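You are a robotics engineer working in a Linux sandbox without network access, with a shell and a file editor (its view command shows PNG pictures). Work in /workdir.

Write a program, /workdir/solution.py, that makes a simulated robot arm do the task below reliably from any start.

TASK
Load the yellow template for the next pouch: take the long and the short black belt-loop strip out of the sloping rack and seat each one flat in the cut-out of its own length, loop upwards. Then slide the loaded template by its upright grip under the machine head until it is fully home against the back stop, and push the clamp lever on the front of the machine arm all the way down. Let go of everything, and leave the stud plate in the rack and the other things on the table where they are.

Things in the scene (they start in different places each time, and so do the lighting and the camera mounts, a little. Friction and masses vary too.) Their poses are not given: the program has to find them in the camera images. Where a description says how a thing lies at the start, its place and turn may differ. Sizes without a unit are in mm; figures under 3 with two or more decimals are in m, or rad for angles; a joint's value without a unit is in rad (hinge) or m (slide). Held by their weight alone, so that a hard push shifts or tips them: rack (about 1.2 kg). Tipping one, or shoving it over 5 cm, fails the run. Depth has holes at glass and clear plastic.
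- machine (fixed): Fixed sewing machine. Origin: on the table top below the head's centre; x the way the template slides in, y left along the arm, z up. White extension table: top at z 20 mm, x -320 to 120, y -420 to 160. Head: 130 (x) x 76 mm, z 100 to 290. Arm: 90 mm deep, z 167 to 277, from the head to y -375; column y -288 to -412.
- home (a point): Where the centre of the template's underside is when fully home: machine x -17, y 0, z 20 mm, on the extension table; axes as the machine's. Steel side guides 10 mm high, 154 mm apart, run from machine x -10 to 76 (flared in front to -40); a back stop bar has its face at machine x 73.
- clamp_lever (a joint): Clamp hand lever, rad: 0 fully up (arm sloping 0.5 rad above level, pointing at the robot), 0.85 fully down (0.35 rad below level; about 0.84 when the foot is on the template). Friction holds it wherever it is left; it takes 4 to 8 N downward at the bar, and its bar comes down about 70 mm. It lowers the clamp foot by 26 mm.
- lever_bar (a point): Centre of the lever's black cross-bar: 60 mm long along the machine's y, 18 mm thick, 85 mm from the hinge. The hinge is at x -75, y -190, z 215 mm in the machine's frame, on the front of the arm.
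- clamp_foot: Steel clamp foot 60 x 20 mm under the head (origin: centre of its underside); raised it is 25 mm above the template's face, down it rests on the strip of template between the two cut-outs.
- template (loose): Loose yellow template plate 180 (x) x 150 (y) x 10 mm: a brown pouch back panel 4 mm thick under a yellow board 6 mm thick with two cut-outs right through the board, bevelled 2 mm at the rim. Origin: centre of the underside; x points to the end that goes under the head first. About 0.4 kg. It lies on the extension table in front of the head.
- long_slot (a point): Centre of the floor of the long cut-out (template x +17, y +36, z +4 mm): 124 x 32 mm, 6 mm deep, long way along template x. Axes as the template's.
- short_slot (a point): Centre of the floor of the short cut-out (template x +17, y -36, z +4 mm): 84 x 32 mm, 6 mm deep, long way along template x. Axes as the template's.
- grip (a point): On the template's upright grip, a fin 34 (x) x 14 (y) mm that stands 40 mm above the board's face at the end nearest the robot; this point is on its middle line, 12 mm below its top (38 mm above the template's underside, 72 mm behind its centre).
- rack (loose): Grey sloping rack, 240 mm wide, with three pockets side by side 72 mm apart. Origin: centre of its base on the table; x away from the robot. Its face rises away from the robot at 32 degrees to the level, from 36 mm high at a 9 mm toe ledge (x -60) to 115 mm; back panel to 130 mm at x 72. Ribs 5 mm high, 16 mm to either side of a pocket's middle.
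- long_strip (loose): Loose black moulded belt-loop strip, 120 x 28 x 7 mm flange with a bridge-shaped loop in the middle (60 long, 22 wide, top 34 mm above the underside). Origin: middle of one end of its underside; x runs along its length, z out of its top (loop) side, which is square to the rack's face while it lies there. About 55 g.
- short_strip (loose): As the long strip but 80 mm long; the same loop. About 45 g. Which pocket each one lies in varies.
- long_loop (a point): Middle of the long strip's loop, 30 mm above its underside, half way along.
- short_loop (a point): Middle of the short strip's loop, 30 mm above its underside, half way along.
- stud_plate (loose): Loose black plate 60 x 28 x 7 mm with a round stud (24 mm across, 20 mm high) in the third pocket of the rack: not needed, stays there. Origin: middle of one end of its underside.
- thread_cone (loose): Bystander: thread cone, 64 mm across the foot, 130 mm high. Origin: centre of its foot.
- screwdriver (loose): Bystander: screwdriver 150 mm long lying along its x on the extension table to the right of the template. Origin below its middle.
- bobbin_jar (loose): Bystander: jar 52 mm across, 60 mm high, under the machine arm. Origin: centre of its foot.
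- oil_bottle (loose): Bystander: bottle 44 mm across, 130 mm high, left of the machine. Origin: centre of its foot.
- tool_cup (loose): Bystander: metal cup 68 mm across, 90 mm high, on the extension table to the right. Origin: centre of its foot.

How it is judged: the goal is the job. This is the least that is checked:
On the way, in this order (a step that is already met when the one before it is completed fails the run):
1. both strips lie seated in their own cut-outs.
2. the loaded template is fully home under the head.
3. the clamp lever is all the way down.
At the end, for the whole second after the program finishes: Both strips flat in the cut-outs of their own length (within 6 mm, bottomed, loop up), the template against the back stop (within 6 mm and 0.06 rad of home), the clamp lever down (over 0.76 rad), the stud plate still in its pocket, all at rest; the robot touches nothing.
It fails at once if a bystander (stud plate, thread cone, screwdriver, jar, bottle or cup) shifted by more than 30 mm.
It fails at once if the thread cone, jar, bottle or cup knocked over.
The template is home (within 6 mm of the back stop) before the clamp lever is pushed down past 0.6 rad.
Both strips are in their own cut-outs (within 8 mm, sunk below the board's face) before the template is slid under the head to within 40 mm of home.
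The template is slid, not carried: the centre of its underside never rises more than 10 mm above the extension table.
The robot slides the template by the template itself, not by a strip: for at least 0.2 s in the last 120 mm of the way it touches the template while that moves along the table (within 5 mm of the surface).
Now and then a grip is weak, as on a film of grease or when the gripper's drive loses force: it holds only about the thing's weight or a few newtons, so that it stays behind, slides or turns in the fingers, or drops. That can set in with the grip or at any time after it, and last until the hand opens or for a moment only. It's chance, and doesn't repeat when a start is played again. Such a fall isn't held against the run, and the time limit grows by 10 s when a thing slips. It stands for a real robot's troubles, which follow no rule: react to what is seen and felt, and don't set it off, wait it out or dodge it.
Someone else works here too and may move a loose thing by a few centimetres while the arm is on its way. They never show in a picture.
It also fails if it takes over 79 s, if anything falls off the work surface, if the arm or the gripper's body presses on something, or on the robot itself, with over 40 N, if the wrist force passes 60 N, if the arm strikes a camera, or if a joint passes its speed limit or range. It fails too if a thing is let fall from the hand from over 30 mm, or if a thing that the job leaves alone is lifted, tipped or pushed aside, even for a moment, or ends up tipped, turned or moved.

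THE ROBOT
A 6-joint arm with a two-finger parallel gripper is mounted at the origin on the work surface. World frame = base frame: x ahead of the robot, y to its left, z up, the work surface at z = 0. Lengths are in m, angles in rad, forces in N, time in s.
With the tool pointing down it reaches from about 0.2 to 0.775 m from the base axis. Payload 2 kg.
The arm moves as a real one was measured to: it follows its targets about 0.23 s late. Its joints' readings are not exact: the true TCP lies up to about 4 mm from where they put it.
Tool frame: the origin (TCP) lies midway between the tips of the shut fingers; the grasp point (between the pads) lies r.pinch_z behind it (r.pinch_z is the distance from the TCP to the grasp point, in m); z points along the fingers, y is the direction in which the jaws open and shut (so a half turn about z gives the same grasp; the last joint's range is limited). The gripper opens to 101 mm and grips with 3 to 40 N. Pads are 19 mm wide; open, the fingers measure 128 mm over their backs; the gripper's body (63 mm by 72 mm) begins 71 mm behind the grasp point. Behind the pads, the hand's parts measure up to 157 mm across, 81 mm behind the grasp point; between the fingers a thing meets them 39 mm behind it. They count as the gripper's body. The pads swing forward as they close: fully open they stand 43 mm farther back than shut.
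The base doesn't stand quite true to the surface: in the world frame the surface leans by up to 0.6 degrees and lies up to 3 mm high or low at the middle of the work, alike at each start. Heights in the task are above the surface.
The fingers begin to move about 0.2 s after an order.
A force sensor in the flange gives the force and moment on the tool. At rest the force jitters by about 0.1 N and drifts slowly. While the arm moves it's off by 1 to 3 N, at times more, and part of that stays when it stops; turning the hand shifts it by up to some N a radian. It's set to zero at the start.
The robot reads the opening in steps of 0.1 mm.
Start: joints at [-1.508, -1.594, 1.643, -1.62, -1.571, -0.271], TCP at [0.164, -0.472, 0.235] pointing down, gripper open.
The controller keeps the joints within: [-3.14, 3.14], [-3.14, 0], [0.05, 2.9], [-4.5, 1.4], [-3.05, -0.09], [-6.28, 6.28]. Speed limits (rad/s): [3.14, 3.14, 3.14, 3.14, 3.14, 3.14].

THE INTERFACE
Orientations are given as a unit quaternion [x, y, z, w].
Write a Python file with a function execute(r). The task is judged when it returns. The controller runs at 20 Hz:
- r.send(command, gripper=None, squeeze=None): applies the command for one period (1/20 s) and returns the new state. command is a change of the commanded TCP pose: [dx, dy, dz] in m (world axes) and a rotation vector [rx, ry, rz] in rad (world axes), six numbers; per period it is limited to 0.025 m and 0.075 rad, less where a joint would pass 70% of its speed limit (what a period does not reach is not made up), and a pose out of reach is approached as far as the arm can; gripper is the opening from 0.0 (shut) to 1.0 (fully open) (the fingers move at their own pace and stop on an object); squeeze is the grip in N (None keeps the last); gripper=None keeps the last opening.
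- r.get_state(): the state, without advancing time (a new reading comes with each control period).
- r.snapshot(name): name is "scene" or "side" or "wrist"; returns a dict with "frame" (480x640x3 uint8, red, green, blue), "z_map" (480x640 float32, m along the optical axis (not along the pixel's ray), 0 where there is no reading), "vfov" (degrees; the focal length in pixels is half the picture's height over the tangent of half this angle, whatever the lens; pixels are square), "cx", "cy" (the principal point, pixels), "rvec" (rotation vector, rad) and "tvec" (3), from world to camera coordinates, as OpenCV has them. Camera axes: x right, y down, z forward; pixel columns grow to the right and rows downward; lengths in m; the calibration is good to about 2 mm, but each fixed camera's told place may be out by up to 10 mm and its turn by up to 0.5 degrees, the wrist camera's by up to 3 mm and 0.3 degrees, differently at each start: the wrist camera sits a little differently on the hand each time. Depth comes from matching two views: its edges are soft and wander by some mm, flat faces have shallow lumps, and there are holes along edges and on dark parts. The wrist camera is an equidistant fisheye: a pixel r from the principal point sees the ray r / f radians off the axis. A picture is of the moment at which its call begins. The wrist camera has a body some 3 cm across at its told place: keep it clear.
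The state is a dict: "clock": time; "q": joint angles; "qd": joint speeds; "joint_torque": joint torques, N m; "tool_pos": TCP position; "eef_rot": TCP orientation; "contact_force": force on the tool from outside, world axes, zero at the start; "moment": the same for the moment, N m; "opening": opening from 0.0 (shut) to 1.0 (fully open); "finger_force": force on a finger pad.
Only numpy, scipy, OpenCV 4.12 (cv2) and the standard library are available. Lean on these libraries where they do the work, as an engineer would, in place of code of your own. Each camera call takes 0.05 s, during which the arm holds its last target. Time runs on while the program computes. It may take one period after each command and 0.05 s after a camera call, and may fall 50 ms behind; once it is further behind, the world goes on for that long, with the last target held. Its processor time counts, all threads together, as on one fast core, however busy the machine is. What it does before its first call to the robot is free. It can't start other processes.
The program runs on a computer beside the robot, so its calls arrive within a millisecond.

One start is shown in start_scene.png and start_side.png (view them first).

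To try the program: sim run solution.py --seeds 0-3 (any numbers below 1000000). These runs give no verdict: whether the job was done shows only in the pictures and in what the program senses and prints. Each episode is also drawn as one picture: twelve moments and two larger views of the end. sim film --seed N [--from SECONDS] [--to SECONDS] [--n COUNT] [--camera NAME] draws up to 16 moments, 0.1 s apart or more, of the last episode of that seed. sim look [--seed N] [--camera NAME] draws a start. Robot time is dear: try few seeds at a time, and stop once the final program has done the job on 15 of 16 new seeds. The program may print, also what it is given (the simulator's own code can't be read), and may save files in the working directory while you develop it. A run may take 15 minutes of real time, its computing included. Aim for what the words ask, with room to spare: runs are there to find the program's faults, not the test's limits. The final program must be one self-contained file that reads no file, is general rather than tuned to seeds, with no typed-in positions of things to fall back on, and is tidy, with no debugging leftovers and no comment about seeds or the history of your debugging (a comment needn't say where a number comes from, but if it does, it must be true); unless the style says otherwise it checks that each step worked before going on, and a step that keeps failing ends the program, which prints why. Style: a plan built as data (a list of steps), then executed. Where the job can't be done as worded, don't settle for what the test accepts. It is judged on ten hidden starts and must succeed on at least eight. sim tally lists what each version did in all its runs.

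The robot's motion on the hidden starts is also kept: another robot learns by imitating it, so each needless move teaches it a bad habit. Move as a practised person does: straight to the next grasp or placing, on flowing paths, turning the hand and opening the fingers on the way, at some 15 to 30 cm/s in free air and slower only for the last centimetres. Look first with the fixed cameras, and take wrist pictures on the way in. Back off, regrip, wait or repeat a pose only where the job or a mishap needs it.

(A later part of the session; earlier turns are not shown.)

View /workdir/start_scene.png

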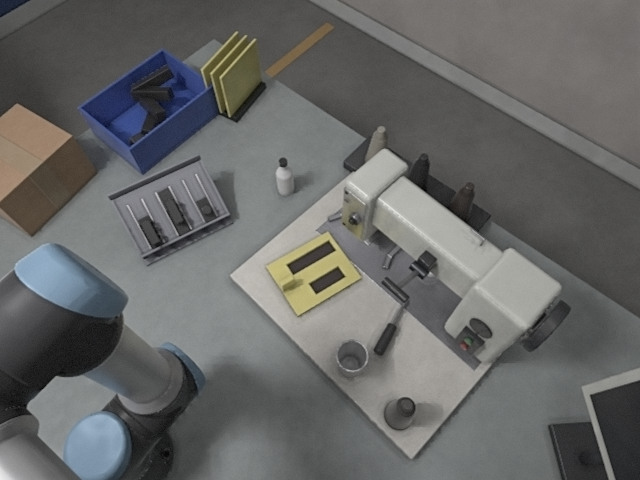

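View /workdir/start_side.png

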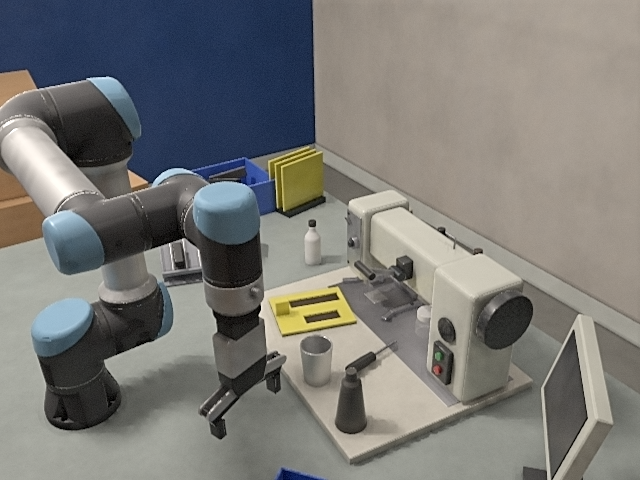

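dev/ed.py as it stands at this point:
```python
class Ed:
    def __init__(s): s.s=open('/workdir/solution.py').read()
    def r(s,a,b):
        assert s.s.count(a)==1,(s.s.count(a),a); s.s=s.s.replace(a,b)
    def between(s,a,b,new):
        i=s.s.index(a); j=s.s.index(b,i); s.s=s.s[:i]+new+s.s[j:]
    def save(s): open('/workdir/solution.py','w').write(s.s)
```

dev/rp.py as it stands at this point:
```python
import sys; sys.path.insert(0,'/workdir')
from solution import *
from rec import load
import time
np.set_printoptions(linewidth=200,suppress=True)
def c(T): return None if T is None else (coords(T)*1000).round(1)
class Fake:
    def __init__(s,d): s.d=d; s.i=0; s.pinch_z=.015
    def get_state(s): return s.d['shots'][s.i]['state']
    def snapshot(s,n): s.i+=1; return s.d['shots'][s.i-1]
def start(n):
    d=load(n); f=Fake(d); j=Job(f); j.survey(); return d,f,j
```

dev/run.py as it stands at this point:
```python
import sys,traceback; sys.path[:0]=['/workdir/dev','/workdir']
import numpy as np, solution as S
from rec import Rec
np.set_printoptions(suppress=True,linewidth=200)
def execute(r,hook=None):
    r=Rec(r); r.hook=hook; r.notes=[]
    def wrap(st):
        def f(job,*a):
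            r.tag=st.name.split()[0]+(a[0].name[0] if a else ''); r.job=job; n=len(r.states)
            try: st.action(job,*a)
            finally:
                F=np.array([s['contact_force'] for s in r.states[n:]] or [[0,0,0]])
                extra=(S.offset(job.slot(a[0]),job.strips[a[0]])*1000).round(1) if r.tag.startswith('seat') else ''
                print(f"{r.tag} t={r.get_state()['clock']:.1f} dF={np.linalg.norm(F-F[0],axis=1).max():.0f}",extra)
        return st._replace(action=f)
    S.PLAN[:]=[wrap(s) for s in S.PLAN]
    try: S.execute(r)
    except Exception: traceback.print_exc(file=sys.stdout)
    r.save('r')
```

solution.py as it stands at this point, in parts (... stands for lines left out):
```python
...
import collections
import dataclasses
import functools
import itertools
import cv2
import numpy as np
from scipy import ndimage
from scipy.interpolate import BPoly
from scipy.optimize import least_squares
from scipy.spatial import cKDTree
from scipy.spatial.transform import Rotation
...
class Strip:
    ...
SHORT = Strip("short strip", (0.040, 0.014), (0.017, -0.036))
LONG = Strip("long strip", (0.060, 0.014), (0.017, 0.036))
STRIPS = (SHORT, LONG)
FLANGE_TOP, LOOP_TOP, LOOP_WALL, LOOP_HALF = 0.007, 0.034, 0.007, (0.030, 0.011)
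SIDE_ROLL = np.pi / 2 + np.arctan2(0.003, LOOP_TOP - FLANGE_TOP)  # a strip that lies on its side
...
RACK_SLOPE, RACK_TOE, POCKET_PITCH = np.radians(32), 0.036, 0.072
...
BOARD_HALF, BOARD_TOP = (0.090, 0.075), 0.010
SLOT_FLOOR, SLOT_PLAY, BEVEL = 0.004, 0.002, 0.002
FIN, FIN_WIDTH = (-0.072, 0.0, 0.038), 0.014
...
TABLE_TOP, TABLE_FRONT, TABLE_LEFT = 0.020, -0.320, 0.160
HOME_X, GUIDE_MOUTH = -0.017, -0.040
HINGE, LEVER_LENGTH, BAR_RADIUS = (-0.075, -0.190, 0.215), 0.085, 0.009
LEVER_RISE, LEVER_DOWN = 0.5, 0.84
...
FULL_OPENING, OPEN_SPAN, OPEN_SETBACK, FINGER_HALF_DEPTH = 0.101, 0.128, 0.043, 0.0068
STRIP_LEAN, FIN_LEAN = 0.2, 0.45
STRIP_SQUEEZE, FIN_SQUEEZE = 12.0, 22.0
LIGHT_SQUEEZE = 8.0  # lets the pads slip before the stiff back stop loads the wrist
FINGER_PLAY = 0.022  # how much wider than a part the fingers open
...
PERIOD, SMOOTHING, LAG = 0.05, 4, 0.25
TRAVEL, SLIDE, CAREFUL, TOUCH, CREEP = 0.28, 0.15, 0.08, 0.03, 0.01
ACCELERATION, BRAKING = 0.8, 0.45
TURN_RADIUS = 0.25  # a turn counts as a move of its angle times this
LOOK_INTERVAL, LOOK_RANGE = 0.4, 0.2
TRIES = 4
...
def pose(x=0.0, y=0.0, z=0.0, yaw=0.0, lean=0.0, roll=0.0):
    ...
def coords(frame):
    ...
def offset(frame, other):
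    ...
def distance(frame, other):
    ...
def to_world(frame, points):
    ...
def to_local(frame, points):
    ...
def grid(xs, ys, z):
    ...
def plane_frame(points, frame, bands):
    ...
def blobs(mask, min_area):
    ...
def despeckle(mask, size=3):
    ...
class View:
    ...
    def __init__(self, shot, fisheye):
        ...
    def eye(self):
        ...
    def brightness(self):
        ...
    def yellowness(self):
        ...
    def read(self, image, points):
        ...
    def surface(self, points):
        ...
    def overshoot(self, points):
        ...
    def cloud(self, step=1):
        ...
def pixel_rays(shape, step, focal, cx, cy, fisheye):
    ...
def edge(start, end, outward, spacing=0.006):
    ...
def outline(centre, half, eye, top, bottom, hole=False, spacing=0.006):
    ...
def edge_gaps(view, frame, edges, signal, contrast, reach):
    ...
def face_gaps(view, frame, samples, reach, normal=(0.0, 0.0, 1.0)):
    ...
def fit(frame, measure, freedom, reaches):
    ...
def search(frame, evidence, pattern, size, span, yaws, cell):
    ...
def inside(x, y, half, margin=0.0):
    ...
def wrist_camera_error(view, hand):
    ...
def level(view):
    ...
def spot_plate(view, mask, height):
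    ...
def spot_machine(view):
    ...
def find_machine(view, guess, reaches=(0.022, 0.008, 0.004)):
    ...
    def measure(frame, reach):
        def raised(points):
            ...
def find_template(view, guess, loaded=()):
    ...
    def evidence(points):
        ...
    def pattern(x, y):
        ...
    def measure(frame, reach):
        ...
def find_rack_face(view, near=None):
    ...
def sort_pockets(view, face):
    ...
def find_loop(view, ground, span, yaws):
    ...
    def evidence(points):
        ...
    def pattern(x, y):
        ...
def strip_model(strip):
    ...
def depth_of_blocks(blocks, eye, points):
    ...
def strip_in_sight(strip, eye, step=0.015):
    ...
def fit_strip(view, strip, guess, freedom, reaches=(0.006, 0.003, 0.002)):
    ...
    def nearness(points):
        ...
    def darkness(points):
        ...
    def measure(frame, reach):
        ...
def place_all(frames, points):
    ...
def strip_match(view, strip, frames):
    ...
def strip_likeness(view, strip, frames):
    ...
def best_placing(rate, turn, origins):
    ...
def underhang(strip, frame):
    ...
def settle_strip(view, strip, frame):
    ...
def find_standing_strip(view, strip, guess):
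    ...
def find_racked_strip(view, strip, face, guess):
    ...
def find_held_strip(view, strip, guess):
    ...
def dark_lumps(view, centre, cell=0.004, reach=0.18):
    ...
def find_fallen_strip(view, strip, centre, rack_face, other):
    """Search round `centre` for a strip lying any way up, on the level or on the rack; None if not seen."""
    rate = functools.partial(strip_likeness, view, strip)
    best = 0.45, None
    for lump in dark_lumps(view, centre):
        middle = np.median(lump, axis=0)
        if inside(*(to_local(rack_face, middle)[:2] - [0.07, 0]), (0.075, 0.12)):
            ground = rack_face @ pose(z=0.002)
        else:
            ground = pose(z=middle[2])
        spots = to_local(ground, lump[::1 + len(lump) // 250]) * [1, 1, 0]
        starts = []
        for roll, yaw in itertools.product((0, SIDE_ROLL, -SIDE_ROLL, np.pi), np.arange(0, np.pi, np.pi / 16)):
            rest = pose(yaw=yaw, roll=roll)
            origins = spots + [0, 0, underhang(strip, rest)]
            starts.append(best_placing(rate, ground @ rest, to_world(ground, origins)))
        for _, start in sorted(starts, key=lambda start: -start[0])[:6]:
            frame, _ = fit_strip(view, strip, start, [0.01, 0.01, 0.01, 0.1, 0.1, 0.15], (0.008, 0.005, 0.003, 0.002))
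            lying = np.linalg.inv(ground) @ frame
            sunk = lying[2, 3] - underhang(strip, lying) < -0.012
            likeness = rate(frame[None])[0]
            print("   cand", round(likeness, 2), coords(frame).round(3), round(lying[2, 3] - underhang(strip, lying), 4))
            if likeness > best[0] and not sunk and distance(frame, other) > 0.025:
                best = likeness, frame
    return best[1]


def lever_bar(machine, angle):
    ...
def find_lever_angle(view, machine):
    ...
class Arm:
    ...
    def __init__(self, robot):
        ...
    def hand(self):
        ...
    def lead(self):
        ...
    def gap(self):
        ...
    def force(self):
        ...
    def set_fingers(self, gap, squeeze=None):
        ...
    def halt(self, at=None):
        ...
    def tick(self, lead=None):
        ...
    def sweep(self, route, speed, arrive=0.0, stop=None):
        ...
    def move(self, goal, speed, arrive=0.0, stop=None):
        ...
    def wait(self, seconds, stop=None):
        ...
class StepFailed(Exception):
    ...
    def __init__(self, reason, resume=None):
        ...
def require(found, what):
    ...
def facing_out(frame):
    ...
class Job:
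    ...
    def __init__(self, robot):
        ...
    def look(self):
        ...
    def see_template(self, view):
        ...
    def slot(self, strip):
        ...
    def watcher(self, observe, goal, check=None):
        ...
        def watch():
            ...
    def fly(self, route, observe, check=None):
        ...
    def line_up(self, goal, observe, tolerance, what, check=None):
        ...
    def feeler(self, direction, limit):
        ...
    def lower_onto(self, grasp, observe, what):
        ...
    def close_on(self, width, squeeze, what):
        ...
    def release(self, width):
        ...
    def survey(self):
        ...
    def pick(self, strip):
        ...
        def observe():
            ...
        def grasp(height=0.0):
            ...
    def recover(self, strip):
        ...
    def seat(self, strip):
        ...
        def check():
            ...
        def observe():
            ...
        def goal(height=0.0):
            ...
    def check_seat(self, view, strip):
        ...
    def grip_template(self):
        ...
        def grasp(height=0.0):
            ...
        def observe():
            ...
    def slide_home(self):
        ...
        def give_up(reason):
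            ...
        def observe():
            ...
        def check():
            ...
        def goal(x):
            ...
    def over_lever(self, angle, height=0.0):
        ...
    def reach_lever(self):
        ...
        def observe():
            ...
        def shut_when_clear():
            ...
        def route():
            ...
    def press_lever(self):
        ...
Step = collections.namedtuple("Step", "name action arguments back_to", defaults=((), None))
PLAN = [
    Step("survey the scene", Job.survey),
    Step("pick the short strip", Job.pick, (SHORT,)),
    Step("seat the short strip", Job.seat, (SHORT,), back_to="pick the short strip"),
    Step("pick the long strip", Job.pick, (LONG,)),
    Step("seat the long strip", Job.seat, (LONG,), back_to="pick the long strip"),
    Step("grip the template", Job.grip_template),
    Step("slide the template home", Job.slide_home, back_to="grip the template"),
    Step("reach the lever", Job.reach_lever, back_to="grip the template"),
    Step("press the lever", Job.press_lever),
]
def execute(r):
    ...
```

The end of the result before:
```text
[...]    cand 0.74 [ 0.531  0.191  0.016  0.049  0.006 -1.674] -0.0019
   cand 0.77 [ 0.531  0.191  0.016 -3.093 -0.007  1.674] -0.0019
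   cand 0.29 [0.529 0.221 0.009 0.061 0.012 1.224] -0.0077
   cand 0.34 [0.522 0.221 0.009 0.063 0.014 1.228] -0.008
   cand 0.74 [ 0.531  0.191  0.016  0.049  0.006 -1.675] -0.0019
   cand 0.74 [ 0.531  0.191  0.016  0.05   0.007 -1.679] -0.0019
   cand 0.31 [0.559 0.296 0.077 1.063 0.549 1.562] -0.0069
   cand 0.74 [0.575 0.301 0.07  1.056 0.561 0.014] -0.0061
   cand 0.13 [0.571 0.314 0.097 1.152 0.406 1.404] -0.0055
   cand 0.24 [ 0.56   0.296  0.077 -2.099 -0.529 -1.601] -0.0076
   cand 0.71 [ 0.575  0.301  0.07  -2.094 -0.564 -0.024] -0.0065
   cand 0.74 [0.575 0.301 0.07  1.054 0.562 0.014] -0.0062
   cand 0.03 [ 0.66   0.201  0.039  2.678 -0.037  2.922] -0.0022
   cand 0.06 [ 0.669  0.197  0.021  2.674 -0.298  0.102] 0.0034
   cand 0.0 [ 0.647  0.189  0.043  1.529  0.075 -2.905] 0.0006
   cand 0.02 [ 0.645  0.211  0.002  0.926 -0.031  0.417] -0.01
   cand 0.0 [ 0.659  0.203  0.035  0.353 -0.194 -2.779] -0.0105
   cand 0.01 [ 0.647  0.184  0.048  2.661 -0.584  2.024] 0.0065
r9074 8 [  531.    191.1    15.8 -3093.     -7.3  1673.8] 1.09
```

```bash
cd /workdir; sed -n '/^# ---* the job/,$p' solution.py
```

```text
# ---------------------------------------------------------------- the job

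class StepFailed(Exception):
    """A step's check did not pass. `resume` names a step to go back to, if not the usual one."""

    def __init__(self, reason, resume=None):
        super().__init__(reason)
        self.resume = resume


def require(found, what):
    if found is None:
        raise StepFailed(f"cannot see the {what}")
    return found


def facing_out(frame):
    """A strip is the same end for end: the one of its two frames whose x points away from the robot."""
    return frame if frame[:2, 0] @ frame[:2, 3] > 0 else frame @ pose(yaw=np.pi)


class Job:
    """The plan's steps, and what is known so far about where things are."""

    def __init__(self, robot):
        self.robot = robot
        self.arm = Arm(robot)
        self.mount = self.camera_error = None
        self.machine = self.template = self.rack_face = None
        self.strips = {}  # where each strip was last seen
        self.racked, self.seated, self.lost = set(STRIPS), set(), set()
        self.held = None  # the frame of what the fingers hold, in the hand's frame
        self.way_out = []  # control frames that lead the next move clear of the last place

    # ------------------------------------------------------------ shared skills

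    def look(self):
        """A wrist picture, and the hand's frame at that moment."""
        view = View(self.robot.snapshot("wrist"), fisheye=True)
        hand = view.frame @ np.linalg.inv(self.mount)
        view.frame[:3, 3] += hand[:3, :3] @ self.camera_error
        return view, hand

    def see_template(self, view):
        """Update the template's and, where its table's edges show, the machine's frame."""
        template = find_template(view, self.template, self.seated)
        if template is not None:
            self.template = template
        machine = find_machine(view, self.machine)
        if machine is not None:
            self.machine = machine
        return template is not None

    def slot(self, strip):
        return self.template @ pose(*strip.slot, SLOT_FLOOR)

    def watcher(self, observe, goal, check=None):
        """A stop function for Arm.sweep that calls observe() now and then once the hand nears goal()."""
        due = self.arm.state["clock"] + LOOK_INTERVAL

        def watch():
            nonlocal due
            if self.arm.state["clock"] >= due and distance(self.arm.hand, goal()) < LOOK_RANGE:
                observe()
                due = self.arm.state["clock"] + LOOK_INTERVAL
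            return check and check()
        return watch

    def fly(self, route, observe, check=None):
        """Leave the last place and follow route() at travelling speed while observe() updates it."""
        way_out, self.way_out = self.way_out, []
        self.arm.sweep(lambda: way_out + route(), TRAVEL, CAREFUL, self.watcher(observe, lambda: route()[-1], check))

    def line_up(self, goal, observe, tolerance, what, check=None):
        """Confirm with a picture that the hand is heading for goal(); if not, correct it and look again."""
        for _ in range(3):
            if observe() and distance(self.arm.lead, goal()) < tolerance:
                return
            self.arm.move(goal(), SLIDE, stop=check)
            self.arm.wait(LAG, check)
        raise StepFailed(f"cannot get a steady view of the {what}")

    def feeler(self, direction, limit):
        """A stop function that is true once the force against `direction` has grown by `limit`."""
        start = self.arm.force
        return lambda: (start - self.arm.force) @ direction > limit

    def lower_onto(self, grasp, observe, what):
        """Bring the open fingers down round a part at grasp(); back off if it moves or they land on it."""
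        arm, aim = self.arm, grasp()
        bump = self.feeler(-aim[:3, 2], 12.0)
        watch = self.watcher(observe, grasp, lambda: bump() or distance(aim, grasp()) > 0.008)
        if arm.sweep(lambda: [grasp()], CAREFUL, stop=watch) or arm.wait(LAG, bump):
            arm.halt(arm.hand)
            arm.move(arm.hand @ pose(z=0.04), SLIDE)
            raise StepFailed(f"the {what} was not where the fingers came down")

    def close_on(self, width, squeeze, what):
        """Close the fingers, and make sure that they hold a part of this width firmly."""
        arm = self.arm
        for _ in range(2):
            arm.set_fingers(0.0, squeeze)
            arm.wait(0.9, lambda: arm.state["finger_force"] > 0.6 * squeeze)
            arm.wait(PERIOD)
            fits = abs(arm.gap - width) < 0.003
            if fits and arm.state["finger_force"] > 0.4 * squeeze:
                return
            self.release(width)
            if not fits:
                break
        raise StepFailed(f"no firm grip on the {what}")

    def release(self, width):
        self.arm.set_fingers(width + FINGER_PLAY)
        self.arm.wait(0.8, lambda: self.arm.gap > width + 0.5 * FINGER_PLAY)

    # ------------------------------------------------------------ steps

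    def survey(self):
        """Find everything with the scene camera, and check the wrist camera against the fingers."""
        wrist = View(self.robot.snapshot("wrist"), fisheye=True)
        self.mount = np.linalg.inv(self.arm.hand) @ wrist.frame
        self.camera_error = wrist_camera_error(wrist, self.arm.hand)
        view = View(self.robot.snapshot("scene"), fisheye=False)
        level(view)
        self.machine = require(find_machine(view, require(spot_machine(view), "machine")), "machine's table edges")
        _, board = spot_plate(view, view.yellowness > 0.16 * view.brightness, TABLE_TOP + BOARD_TOP)
        self.template = require(find_template(view, require(board, "template") @ pose(z=TABLE_TOP)), "template")
        self.rack_face = require(find_rack_face(view), "rack")
        self.strips = sort_pockets(view, self.rack_face)

    def pick(self, strip):
        """Grip a strip by its loop, in the rack or wherever a mishap left it."""
        if strip in self.seated:
            return
        if strip in self.lost:
            self.recover(strip)

        def observe():
            view, _ = self.look()
            if strip in self.racked:
                face = find_rack_face(view, self.strips[strip])
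                if face is None:
                    return False
                self.rack_face = face
                found = find_racked_strip(view, strip, face, self.strips[strip])
            else:
                found = find_standing_strip(view, strip, self.strips[strip])
            if found is not None:
                self.strips[strip] = found
            return found is not None

        def grasp(height=0.0):
            return self.strips[strip] @ pose(z=0.014 + height, lean=STRIP_LEAN)

        self.arm.set_fingers(2 * LOOP_HALF[1] + FINGER_PLAY)
        standoff = np.clip(distance(self.arm.command, grasp()), 0.045, 0.14)
        try:
            self.fly(lambda: [grasp(standoff), grasp(0.045)], observe)
            self.line_up(lambda: grasp(0.045), observe, 0.006, strip.name)
            self.lower_onto(grasp, observe, strip.name)
            self.close_on(2 * LOOP_HALF[1], STRIP_SQUEEZE, strip.name)
        except StepFailed:
            self.lost.add(strip)
            raise
        self.racked.discard(strip)
        self.held = np.linalg.inv(grasp()) @ self.strips[strip]
        self.way_out = [grasp(0.08), pose(z=0.04) @ grasp(0.08)]

    def recover(self, strip):
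        """Look for a lost strip from above the place where it was last seen."""
        arm, centre = self.arm, self.strips[strip][:3, 3]
        other = self.strips[LONG if strip is SHORT else SHORT]
        bearing = coords(arm.command)[3]
        arm.set_fingers(FULL_OPENING)
        for back, side in ((0.0, 0.0), (0.03, -0.07), (0.03, 0.07)):
            arm.move(pose(*centre[:2], 0.18, bearing) @ pose(-back, side, lean=STRIP_LEAN), TRAVEL)
            arm.wait(LAG)
            view, _ = self.look()
            found = find_fallen_strip(view, strip, centre, self.rack_face, other)
            if found is not None:
                break
        self.strips[strip] = facing_out(require(found, f"lost {strip.name}"))
        print("found", coords(self.strips[strip]).round(3))
        if found[2, 2] < 0.7:
            raise StepFailed(f"the {strip.name} has fallen over")
        self.racked.discard(strip)
        self.lost.discard(strip)

    def seat(self, strip):
        """Carry the strip to its cut-out, lower it to the floor, let go and see that it lies flat."""
        if strip in self.seated:
            return
        arm = self.arm

        def check():
            if arm.gap < LOOP_HALF[1] * 1.5:
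                arm.halt()
                self.lost.add(strip)
                raise StepFailed(f"the {strip.name} slipped out of the fingers")
            self.strips[strip] = arm.hand @ self.held

        def observe():
            view, hand = self.look()
            found = find_held_strip(view, strip, hand @ self.held)
            if found is not None:
                self.held = np.linalg.inv(hand) @ found
            return self.see_template(view) and found is not None

        def goal(height=0.0):
            """The hand's frame for the strip this far above its seat, level if the hand may lean so."""
            lean = -coords(self.held)[4]
            tilt = np.clip(lean, 0.05, 0.8) - lean
            resting = pose(z=height + strip.half[0] * abs(np.sin(tilt)), lean=tilt)
            return self.slot(strip) @ resting @ np.linalg.inv(self.held)

        standoff = np.clip(0.6 * distance(arm.command, goal()), 0.05, 0.14)
        self.fly(lambda: [goal(standoff), goal(0.03)], observe, check)
        self.line_up(lambda: goal(0.03), observe, 0.006, "strip and its cut-out", check)
        for _ in range(3):
            arm.move(goal(0.01), CAREFUL, TOUCH, check)
            self.line_up(lambda: goal(0.01), observe, 0.002, "strip and its cut-out", check)
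            touch = self.feeler(-self.template[:3, 2], 7.0)
            if arm.move(goal(), TOUCH, stop=touch) or arm.wait(LAG + 0.1, touch):
                arm.halt(arm.hand)
            check()
            if offset(goal(), arm.hand)[2] < 0.002:
                break
        self.release(2 * LOOP_HALF[1])
        self.way_out = [pose(z=0.08) @ arm.command] * 2
        self.seated.add(strip)
        view, _ = self.look()
        self.see_template(view)
        self.check_seat(view, strip)

    def check_seat(self, view, strip):
        slot = self.slot(strip)
        found, match = fit_strip(view, strip, slot, [0.005, 0.005, 0.005, 0.02, 0.05, 0.02])
        error = offset(slot, found)
        self.strips[strip] = found
        if match < 0.4 or error[2] > 0.0018 or np.abs(error[:2]).max() > 0.006:
            self.seated.discard(strip)
            if match < 0.4:
                self.lost.add(strip)
            raise StepFailed(f"the {strip.name} does not lie flat in its cut-out", resume=f"pick the {strip.name}")

    def grip_template(self):
        """Take the template by its fin, and see that both strips are still seated."""
        arm = self.arm

        def grasp(height=0.0):
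            return self.template @ pose(*FIN, lean=FIN_LEAN) @ pose(z=height - self.robot.pinch_z)

        def observe():
            views.append(self.look()[0])
            return self.see_template(views[-1])

        views = []
        arm.set_fingers(FIN_WIDTH + FINGER_PLAY)
        self.fly(lambda: [grasp(0.07), grasp(0.04)], observe)
        self.line_up(lambda: grasp(0.04), observe, 0.006, "template")
        for strip in STRIPS:
            self.check_seat(views[-1], strip)
        self.lower_onto(grasp, observe, "template's grip")
        self.close_on(FIN_WIDTH, FIN_SQUEEZE, "template's grip")
        self.held = np.linalg.inv(grasp()) @ self.template

    def slide_home(self):
        """Square the template up in front of the guides and slide it in until the back stop is felt."""
        arm = self.arm
        grip = self.held

        def give_up(reason):
            arm.halt(arm.hand)
            self.template = arm.hand @ self.held
            self.release(FIN_WIDTH)
            raise StepFailed(reason)

        def observe():
            view, hand = self.look()
            template = find_template(view, hand @ self.held, self.seated)
            if template is not None:
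                self.held = np.linalg.inv(hand) @ template

        def check():
            if arm.gap < FIN_WIDTH / 2 or distance(grip, self.held) > 0.008:
                give_up("the template slipped in the fingers")
            if np.linalg.norm(arm.force - free) > 25.0:
                give_up("the template jammed")

        def goal(x):
            """The hand's frame for the template square on the machine's middle line, in its own plane."""
            slip = offset(grip, self.held)
            square = self.machine @ pose(x, 0, z, 0, lean, roll)
            return square @ np.linalg.inv(grip @ pose(slip[0], slip[1], yaw=slip[3]))

        free = arm.force
        x, y, z, yaw, lean, roll = offset(self.machine, arm.command @ grip)
        if abs(y) + BOARD_HALF[0] * abs(yaw) > 0.006:
            x = min(x, GUIDE_MOUTH - BOARD_HALF[0] - 0.02)
        near = max(x, HOME_X - 0.003)
        stations = [x, x, x, x + 0.5 * (near - x), near]
        watch = self.watcher(observe, lambda: arm.hand, check)
        arm.sweep(lambda: [goal(station) for station in stations], SLIDE, CREEP, watch)
        arm.set_fingers(0.0, LIGHT_SQUEEZE)
        stop = self.feeler(self.machine[:3, 0], 5.0)
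        felt = arm.move(goal(HOME_X + 0.008), CREEP, stop=stop) or arm.wait(LAG, stop)
        if not felt:
            give_up("the back stop was not felt")
        arm.halt(arm.hand)
        self.template = arm.hand @ self.held
        self.release(FIN_WIDTH)
        self.way_out = [arm.command @ pose(z=0.12)]

    def over_lever(self, angle, height=0.0):
        """The hand's frame with the shut fingertips on the bar, which rolls under them as it goes down."""
        return lever_bar(self.machine, angle) @ pose(BAR_RADIUS * (LEVER_DOWN / 2 - angle), 0, BAR_RADIUS + height)

    def reach_lever(self):
        """Rise to just above the lever's bar, seeing on the way that the template stayed home."""
        arm = self.arm
        seen = []

        def observe():
            view, _ = self.look()
            if self.see_template(view):
                seen.append(self.template)
            return find_lever_angle(view, self.machine) is not None

        def shut_when_clear():
            if offset(self.machine, arm.hand)[2] > 0.1:
                arm.set_fingers(0.0, STRIP_SQUEEZE)

        def route():
            beside = self.over_lever(0, 0.06) @ pose(-0.05, 0.15, lean=0.2)
            return [beside, self.over_lever(0, 0.09), self.over_lever(0, 0.025)]

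        self.fly(route, observe, shut_when_clear)
        self.line_up(lambda: route()[-1], observe, 0.005, "clamp lever")
        errors = [offset(self.machine @ pose(HOME_X), template) for template in seen]
        print("home", [(e * 1000).round(1)[[0, 1, 3]] for e in errors])
        x, y, _, yaw, _, _ = np.median(errors, axis=0) if errors else np.full(6, np.nan)
        if not (x > -0.004 and abs(y) < 0.005 and abs(yaw) < 0.05):
            self.way_out = route()[1::-1]
            raise StepFailed("the template was not seen to be home")

    def press_lever(self):
        """Push the bar down along its arc until it stops, lift off and see that it is down."""
        arm = self.arm
        down = -self.machine[:3, 2]
        top, middle, nearly = (self.over_lever(angle) for angle in np.linspace(0, LEVER_DOWN - 0.06, 3))
        middle[:3, 3] += middle[:3, 3] - (top[:3, 3] + nearly[:3, 3]) / 2
        jam = self.feeler(down, 18.0)
        stopped = arm.move(top, CAREFUL, CAREFUL, jam) or arm.sweep(lambda: [middle, nearly], CAREFUL, CREEP, jam)
        stop = self.feeler(down, 7.0)
        if stopped or arm.move(self.over_lever(LEVER_DOWN + 0.08), CREEP, stop=stop) or arm.wait(LAG, stop):
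            arm.halt(arm.hand)
        arm.move(pose(z=0.05) @ arm.hand, SLIDE)
        arm.wait(LAG + 0.1)
        angle = require(find_lever_angle(self.look()[0], self.machine), "clamp lever")
        print("lever", angle)
        if angle < LEVER_DOWN - 0.06:
            raise StepFailed(f"the lever stands at {angle:.2f} rad")

# ---------------------------------------------------------------- the plan

Step = collections.namedtuple("Step", "name action arguments back_to", defaults=((), None))

PLAN = [
    Step("survey the scene", Job.survey),
    Step("pick the short strip", Job.pick, (SHORT,)),
    Step("seat the short strip", Job.seat, (SHORT,), back_to="pick the short strip"),
    Step("pick the long strip", Job.pick, (LONG,)),
    Step("seat the long strip", Job.seat, (LONG,), back_to="pick the long strip"),
    Step("grip the template", Job.grip_template),
    Step("slide the template home", Job.slide_home, back_to="grip the template"),
    Step("reach the lever", Job.reach_lever, back_to="grip the template"),
    Step("press the lever", Job.press_lever),
]


def execute(r):
    job = Job(r)
    names = [step.name for step in PLAN]
    failures = collections.Counter()
    index = 0
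    while index < len(PLAN):
        step = PLAN[index]
        try:
            step.action(job, *step.arguments)
            index += 1
        except StepFailed as failure:
            failures[step.name] += 1
            print(f"Could not {step.name}: {failure}.")
            if failures[step.name] == TRIES:
                print(f"Stopping: that step failed {TRIES} times.")
                return
            index = names.index(failure.resume or step.back_to or step.name)
    print("Done: both strips seated, template home, lever down.")
```

```bash
cd /workdir/dev; python3 - <<'E'
from ed import Ed
e=Ed()
e.r('    best = 0.45, None\n','    best = 0.55, None\n')
e.between('            print("   cand"','            if likeness','')
e.r('distance(frame, other) > 0.025','distance(frame, other) > 0.03')
e.r('''# ---------------------------------------------------------------- the job
''','''# ---------------------------------------------------------------- standing a fallen strip up

class Surroundings:
    """Free space as the scene camera saw it at the start."""

    def __init__(self, points, camera):
        points = points[np.hypot(points[:, 0], points[:, 1]) > 0.3]
        self.points = points
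        self.obstacles = cKDTree(points[points[:, 2] > 0.045])
        self.spheres = np.array([(*camera, 0.022), (0, 0.04, 0.07, 0.03), (0, -0.04, 0.07, 0.03)]
                                + [(0, 0, z, 0.045) for z in np.arange(0.1, 0.35, 0.04)])

    def admits(self, hand):
        """Whether the hand and its camera can come straight down to this frame, with the wrist in range."""
        centres = to_world(hand, self.spheres[:, :3]) + np.outer(np.arange(0, 0.13, 0.03), [0, 0, 1])[:, None]
        room = np.minimum(self.obstacles.query(centres)[0], centres[..., 2] - 0.01)
        return (room > self.spheres[:, 3]).all() and -2.2 < coords(hand)[3] < 2.9

    def bare_spots(self, near):
        """Points of the work surface within easy reach and with room all round, the nearest first."""
        height, radius = np.abs(self.points[:, 2]), np.hypot(self.points[:, 0], self.points[:, 1])
        spots = self.points[(height < 0.012) & (radius > 0.36) & (radius < 0.6)][::7]
        spots = spots[cKDTree(self.points[self.points[:, 2] > 0.02, :2]).query(spots[:, :2])[0] > 0.1]
        return spots[np.argsort(np.linalg.norm(spots - near, axis=1))]


def plan_turn(strip, frame, surroundings):
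    """How to turn a fallen strip over by a quarter: (width gripped, hand at the grasp, hand at the release).

    On its side it is gripped across the loop's ends and let go leaning so little that it falls upright.
    Upside down it is gripped across the flange and let go leaning so much that it falls on its side.
    """
    if frame[2, 2] < -0.7:
        width, roll = 2 * strip.half[1], np.pi - 0.7
        grips = [pose(z=0.012, roll=np.pi) @ pose(yaw=yaw) for yaw in (0, np.pi)]
    else:
        frame = frame if frame[2, 1] > 0 else frame @ pose(yaw=np.pi)
        width, roll = 2 * LOOP_HALF[0], 0.45
        grips = [pose(0, -0.003, 0.021, roll=tilt - np.pi / 2) @ pose(z=-0.01, yaw=yaw)
                 for tilt in (0.35, 0.1, -0.1) for yaw in (-np.pi / 2, np.pi / 2)]
    spots = surroundings.bare_spots(frame[:3, 3])[:40]
    for grip in grips:
        grasp = frame @ grip
        if not surroundings.admits(grasp):
            continue
        for x, y, z in spots:
            z += underhang(strip, pose(roll=roll))
            releases = [pose(x, y, z, np.arctan2(y, x) + turn, roll=roll) @ grip for turn in (0, np.pi)]
            releases = [release for release in releases if surroundings.admits(release)]
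            if releases:
                return width, grasp, min(releases, key=lambda release: abs(coords(release)[3] - coords(grasp)[3]))
    return None

# ---------------------------------------------------------------- the job
''')
e.r('''        self.machine = self.template = self.rack_face = None
''','''        self.machine = self.template = self.rack_face = None
        self.scene = None  # the scene camera's points, in the machine's frame
''')
e.r('''        self.held = None  # the frame''','''        self.carrying = None  # the strip in the fingers
        self.held = None  # the frame''')
e.r('''        self.strips = sort_pockets(view, self.rack_face)
''','''        self.strips = sort_pockets(view, self.rack_face)
        self.scene = to_local(self.machine, view.cloud(2).reshape(-1, 3))
''')
e.r('''            arm.wait(0.9, lambda: arm.state["finger_force"] > 0.6 * squeeze)
            arm.wait(PERIOD)
''','''            arm.wait(0.9, lambda: arm.gap < width + 0.002)
            arm.wait(2 * PERIOD)
''')
e.r('''    def release(self, width):
        self.arm.set_fingers(width + FINGER_PLAY)
        self.arm.wait(0.8, lambda: self.arm.gap > width + 0.5 * FINGER_PLAY)

    # ------------------------------------------------------------ steps
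''','''    def release(self, width, play=FINGER_PLAY):
        self.carrying = None
        self.arm.set_fingers(width + play)
        self.arm.wait(0.8, lambda: self.arm.gap > width + play / 2)

    def check_carried(self, width):
        """Keep track of the carried strip, and fail the step if the fingers have closed on nothing."""
        strip = self.carrying
        if self.arm.gap < width - 0.005:
            self.arm.halt()
            self.carrying = None
            self.lost.add(strip)
            raise StepFailed(f"the {strip.name} slipped out of the fingers")
        self.strips[strip] = self.arm.hand @ self.held

    def is_seated(self, strip):
        error = offset(self.slot(strip), self.strips[strip])
        return error[2] < 0.0018 and np.abs(error[:3]).max() < 0.006 and np.abs(error[4:]).max() < 0.1

    def check_seat(self, view, strip):
        freedom = [0.005, 0.005, 0.005, 0.02, 0.05, 0.02]
        self.strips[strip], match = fit_strip(view, strip, self.slot(strip), freedom)
        if match < 0.4:
            self.lost.add(strip)
        if strip in self.lost or not self.is_seated(strip):
            self.seated.discard(strip)
            raise StepFailed(f"the {strip.name} does not lie flat in its cut-out", resume=f"pick the {strip.name}")

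    # ------------------------------------------------------------ after a mishap

    def recover(self, strip):
        """Find a lost strip, and stand it up if it has fallen over."""
        for _ in range(TRIES):
            self.find_lost(strip)
            print("found", coords(self.strips[strip]).round(3))
            if self.strips[strip][2, 2] > 0.7:
                self.lost.discard(strip)
                return
            self.turn_over(strip)
        raise StepFailed(f"the {strip.name} will not stand up")

    def find_lost(self, strip):
        """Look for a strip round the place where it was last seen: from here first, then from above it."""
        arm, last = self.arm, self.strips[strip]
        other = LONG if strip is SHORT else SHORT
        above = pose(*last[:2, 3], 0.18, np.arctan2(last[1, 3], last[0, 3]), STRIP_LEAN)
        arm.set_fingers(2 * LOOP_HALF[1] + FINGER_PLAY)
        lookouts = [above, above @ pose(-0.06), above @ pose(-0.03, 0.06)]
        for lookout in lookouts if self.way_out else [arm.command] + lookouts:
            self.fly(lambda: [lookout], lambda: None)
            arm.wait(2 * LAG)
            view, _ = self.look()
            self.see_template(view)
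            face = find_rack_face(view, self.rack_face)
            found = None if face is None else find_racked_strip(view, strip, face, self.rack_face)
            if found is not None:
                self.racked.add(strip)
            else:
                self.racked.discard(strip)
                found = find_fallen_strip(view, strip, last[:3, 3], self.rack_face, self.strips[other])
            if found is not None:
                break
        self.strips[strip] = facing_out(require(found, f"lost {strip.name}"))

    def turn_over(self, strip):
        """Pick up a fallen strip and set it down on a bare spot, a quarter turn nearer to upright."""
        arm = self.arm
        turn = plan_turn(strip, self.strips[strip], Surroundings(
            to_world(self.machine, self.scene), self.mount[:3, 3]))
        if turn is None:
            raise StepFailed(f"the hand has no room to reach the fallen {strip.name}")
        width, grasp, release = turn
        up = pose(z=0.14)
        arm.set_fingers(width + FINGER_PLAY)
        self.fly(lambda: [up @ grasp, up @ grasp, grasp @ pose(z=0.04)], lambda: None)
        self.lower_onto(lambda: grasp, lambda: None, strip.name)
        self.close_on(width, STRIP_SQUEEZE, strip.name)
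        self.carrying, self.held = strip, np.linalg.inv(grasp) @ self.strips[strip]
        arm.sweep(lambda: [up @ grasp, up @ release, pose(z=0.01) @ release], TRAVEL, TOUCH,
                  functools.partial(self.check_carried, width))
        self.touch_down(release)
        self.check_carried(width)
        self.release(width)
        self.way_out = [arm.command @ pose(z=0.1)] * 2

    # ------------------------------------------------------------ steps
''')
e.r('''    def close_on(self''','''    def touch_down(self, goal):
        """Lower the hand slowly to `goal`, stopping early if what it carries meets something."""
        arm, touch = self.arm, self.feeler(np.array([0, 0, -1]), 7.0)
        if arm.move(goal, TOUCH, stop=touch) or arm.wait(LAG + 0.1, touch):
            arm.halt(arm.hand)

    def close_on(self''')
e.r('''        if strip in self.seated:
            return
        if strip in self.lost:
            self.recover(strip)
''','''        if strip in self.lost:
            self.recover(strip)
            if self.is_seated(strip):
                self.seated.add(strip)
        if strip in self.seated or strip is self.carrying:
            return
''')
e.r('''        standoff = np.clip(distance(self.arm.command, grasp()), 0.045, 0.14)
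''','''        expected = self.strips[strip]
        standoff = np.clip(distance(self.arm.command, grasp()), 0.045, 0.14)
''')
e.r('''        self.racked.discard(strip)
        self.held = np.linalg.inv(grasp()) @ self.strips[strip]
''','''        if strip in self.racked:
            self.racked.discard(strip)
            for other in self.racked:
                self.strips[other] = self.strips[strip] @ np.linalg.inv(expected) @ self.strips[other]
        self.carrying, self.held = strip, np.linalg.inv(grasp()) @ self.strips[strip]
''')
e.between('''    def recover(self, strip):
        """Look for a lost''','    def seat(self','')
e.between('''        arm = self.arm

        def check():
            if arm.gap < LOOP_HALF''','''        def observe():
            view, hand = self.look()
            found = find_held''','''        arm = self.arm
        check = functools.partial(self.check_carried, 2 * LOOP_HALF[1])

''')
e.r('''            touch = self.feeler(-self.template[:3, 2], 7.0)
            if arm.move(goal(), TOUCH, stop=touch) or arm.wait(LAG + 0.1, touch):
                arm.halt(arm.hand)
            check()''','''            self.touch_down(goal())
            check()''')
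e.between('''    def check_seat(self, view, strip):
        slot =''','    def grip_template','')
e.r('''        self.fly(lambda: [grasp(0.07), grasp(0.04)], observe)''','''        standoff = np.clip(distance(arm.command, grasp()), 0.04, 0.07)
        self.fly(lambda: [grasp(standoff), grasp(0.04)], observe)''')
e.r('''            self.release(FIN_WIDTH)
            raise StepFailed(reason)''','''            self.release(FIN_WIDTH, play=0.005)  # no wider: the fingers may be between the loops
            arm.move(arm.command @ pose(z=0.045), SLIDE)
            arm.wait(LAG)
            self.see_template(self.look()[0])
            raise StepFailed(reason)''')
e.r('''            if arm.gap < FIN_WIDTH / 2 or distance(grip, self.held) > 0.008:
                give_up("the template slipped in the fingers")''','''            if arm.gap < FIN_WIDTH - 0.004 or arm.state["finger_force"] < 2.0 or distance(grip, self.held) > 0.008:
                give_up("the grip on the template gave way")''')
e.save()
s=open('run.py').read().replace("""    except Exception: traceback.print_exc(file=sys.stdout)
    r.save('r')""","""    except Exception: traceback.print_exc(file=sys.stdout)
    finally: r.save('r')""")
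open('run.py','w').write(s)
E
cd ..; cat > dev/t10.py <<'E'
from rp import *
for n,idx,guess in (('r1840',6,(.42,.21)),('r3398',7,(.55,.08)),('r9074',6,(.534,.19))):
    d,f,j=start(n); f.i=idx; v,H=j.look(); j.see_template(v)
    T=find_fallen_strip(v,SHORT,np.array([*guess,0]),j.rack_face,j.strips[LONG]); t0=time.time()
    su=Surroundings(to_world(j.machine,j.scene),j.mount[:3,3])
    for X in (T,pose(*T[:3,3],.3,0,np.pi),j.machine@pose(-.15,-.11,.034,0,0,SIDE_ROLL),j.machine@pose(-.15,-.11,.034,0,0,-SIDE_ROLL),j.machine@pose(-.16,0,.044,1.5,0,-SIDE_ROLL),j.machine@pose(-.16,0,.044,0,0,-SIDE_ROLL)):
        p=plan_turn(SHORT,facing_out(X),su); print(c(X),p and (p[0],c(p[1]),c(p[2])))
    print(round(time.time()-t0,2),len(su.bare_spots(T[:3,3])))
E
python3 dev/t10.py
```

```text
[ 463.5  164.1   18.2  514.7   12.4 1668.9] (0.06, array([  471.7,   150. ,     4.1, -1050.1,  -448. ,    13.8]), array([ 455.8,  187.5,   18.5, 1922.9,  770.8,   -0. ]))
[ 463.5  164.1   18.2  300.    -0.  3141.6] (0.028, array([463.5, 164.1,   6.2, 300. ,  -0. ,  -0. ]), array([ 465. ,  162.6,   25.9,  352.1,   -0. , -700. ]))
[ 563.4 -203.5   36.   -23.     4.7 1674.7] None
[  563.4  -203.5    36.    -23.      4.7 -1688.2] (0.06, array([ 563.8, -187.5,   21.6, 1545.4, -467.4,   -5.3]), array([  286.4,  -224.1,    13.4, -2183.2,   770.8,     0. ]))
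[  555.9   -93.2    45.2  1476.9    -6.4 -1686.6] (0.06, array([539.9, -91.8,  30.8, -90.6, 465.8,  -7.1]), array([  538.1,   172.9,    20.1, -1293.2,  -770.8,    -0. ]))
[  555.9   -93.2    45.2   -23.      4.7 -1688.2] (0.06, array([ 556.3,  -77.2,   30.8, 1545.4, -467.4,   -5.3]), array([ 538.1,  172.9,   20.1, 1848.4,  770.8,   -0. ]))
0.06 60
[  550.2    88.2    38.7   254.6     1.4 -1673.8] (0.06, array([ 546.1,  103.8,   24.6, 1824.8, -453. ,   -1.5]), array([ 392.4,  247.2,   18.1, 2092.3,  770.8,    0. ]))
[ 550.2   88.2   38.7  300.    -0.  3141.6] (0.028, array([550.2,  88.2,  26.7, 300. ,  -0. ,  -0. ]), array([ 405.7,  224.2,   25.5,  521.5,   -0. , -700. ]))
[ 561.1 -139.8   34.7  -49.4    1.2 1681.3] None
[  561.1  -139.8    34.7   -49.4     1.2 -1681.6] (0.06, array([ 561.9, -123.7,   20.4, 1520.8, -460.8,   -1.4]), array([ 392.4,  247.2,   18.1, 2092.3,  770.8,    0. ]))
[  556.5   -29.4    44.7  1450.6    -0.1 -1682.7] (0.06, array([ 540.5,  -27.5,   30.4, -120.2,  461.9,   -0.1]), array([  392.4,   247.2,    18.1, -1049.2,  -770.8,    -0. ]))
[  556.5   -29.4    44.7   -49.4     1.2 -1681.6] (0.06, array([ 557.3,  -13.4,   30.4, 1520.8, -460.8,   -1.4]), array([ 392.4,  247.2,   18.1, 2092.3,  770.8,    0. ]))
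0.07 19
[  533.9   189.5    18.2    51.     -4.4 -1672.3] (0.06, array([  532.8,   210. ,     3.1, -1519.8,     1.5,    -4.4]), array([  425.6,   207.5,    23.5, -1162. , -1220.8,    -0. ]))
[ 533.9  189.5   18.2  300.    -0.  3141.6] (0.028, array([533.9, 189.5,   6.2, 300. ,  -0. ,  -0. ]), array([ 437.1,  180.9,   27.1,  408.8,   -0. , -700. ]))
[ 551.5 -182.5   34.7   48.8    6.8 1683.2] None
[  551.5  -182.5    34.7    48.8     6.8 -1679.8] (0.06, array([ 550.8, -166.4,   20.4, 1616.2, -458.9,   -7.6]), array([ 297. , -213.5,   18.4,  896.1,  770.8,   -0. ]))
[  536.    -73.1    44.8  1548.8     2.2 -1688.1] (0.06, array([520.1, -72.8,  30.4, -23.1, 467.3,   2.4]), array([  426.6,   205.3,    19.7, -1162. ,  -770.8,    -0. ]))
[  536.    -73.1    44.8    48.8     6.8 -1679.8] (0.06, array([ 535.4,  -57. ,   30.6, 1616.2, -458.9,   -7.6]), array([ 426.6,  205.3,   19.7, 1979.6,  770.8,   -0. ]))
0.1 30
```

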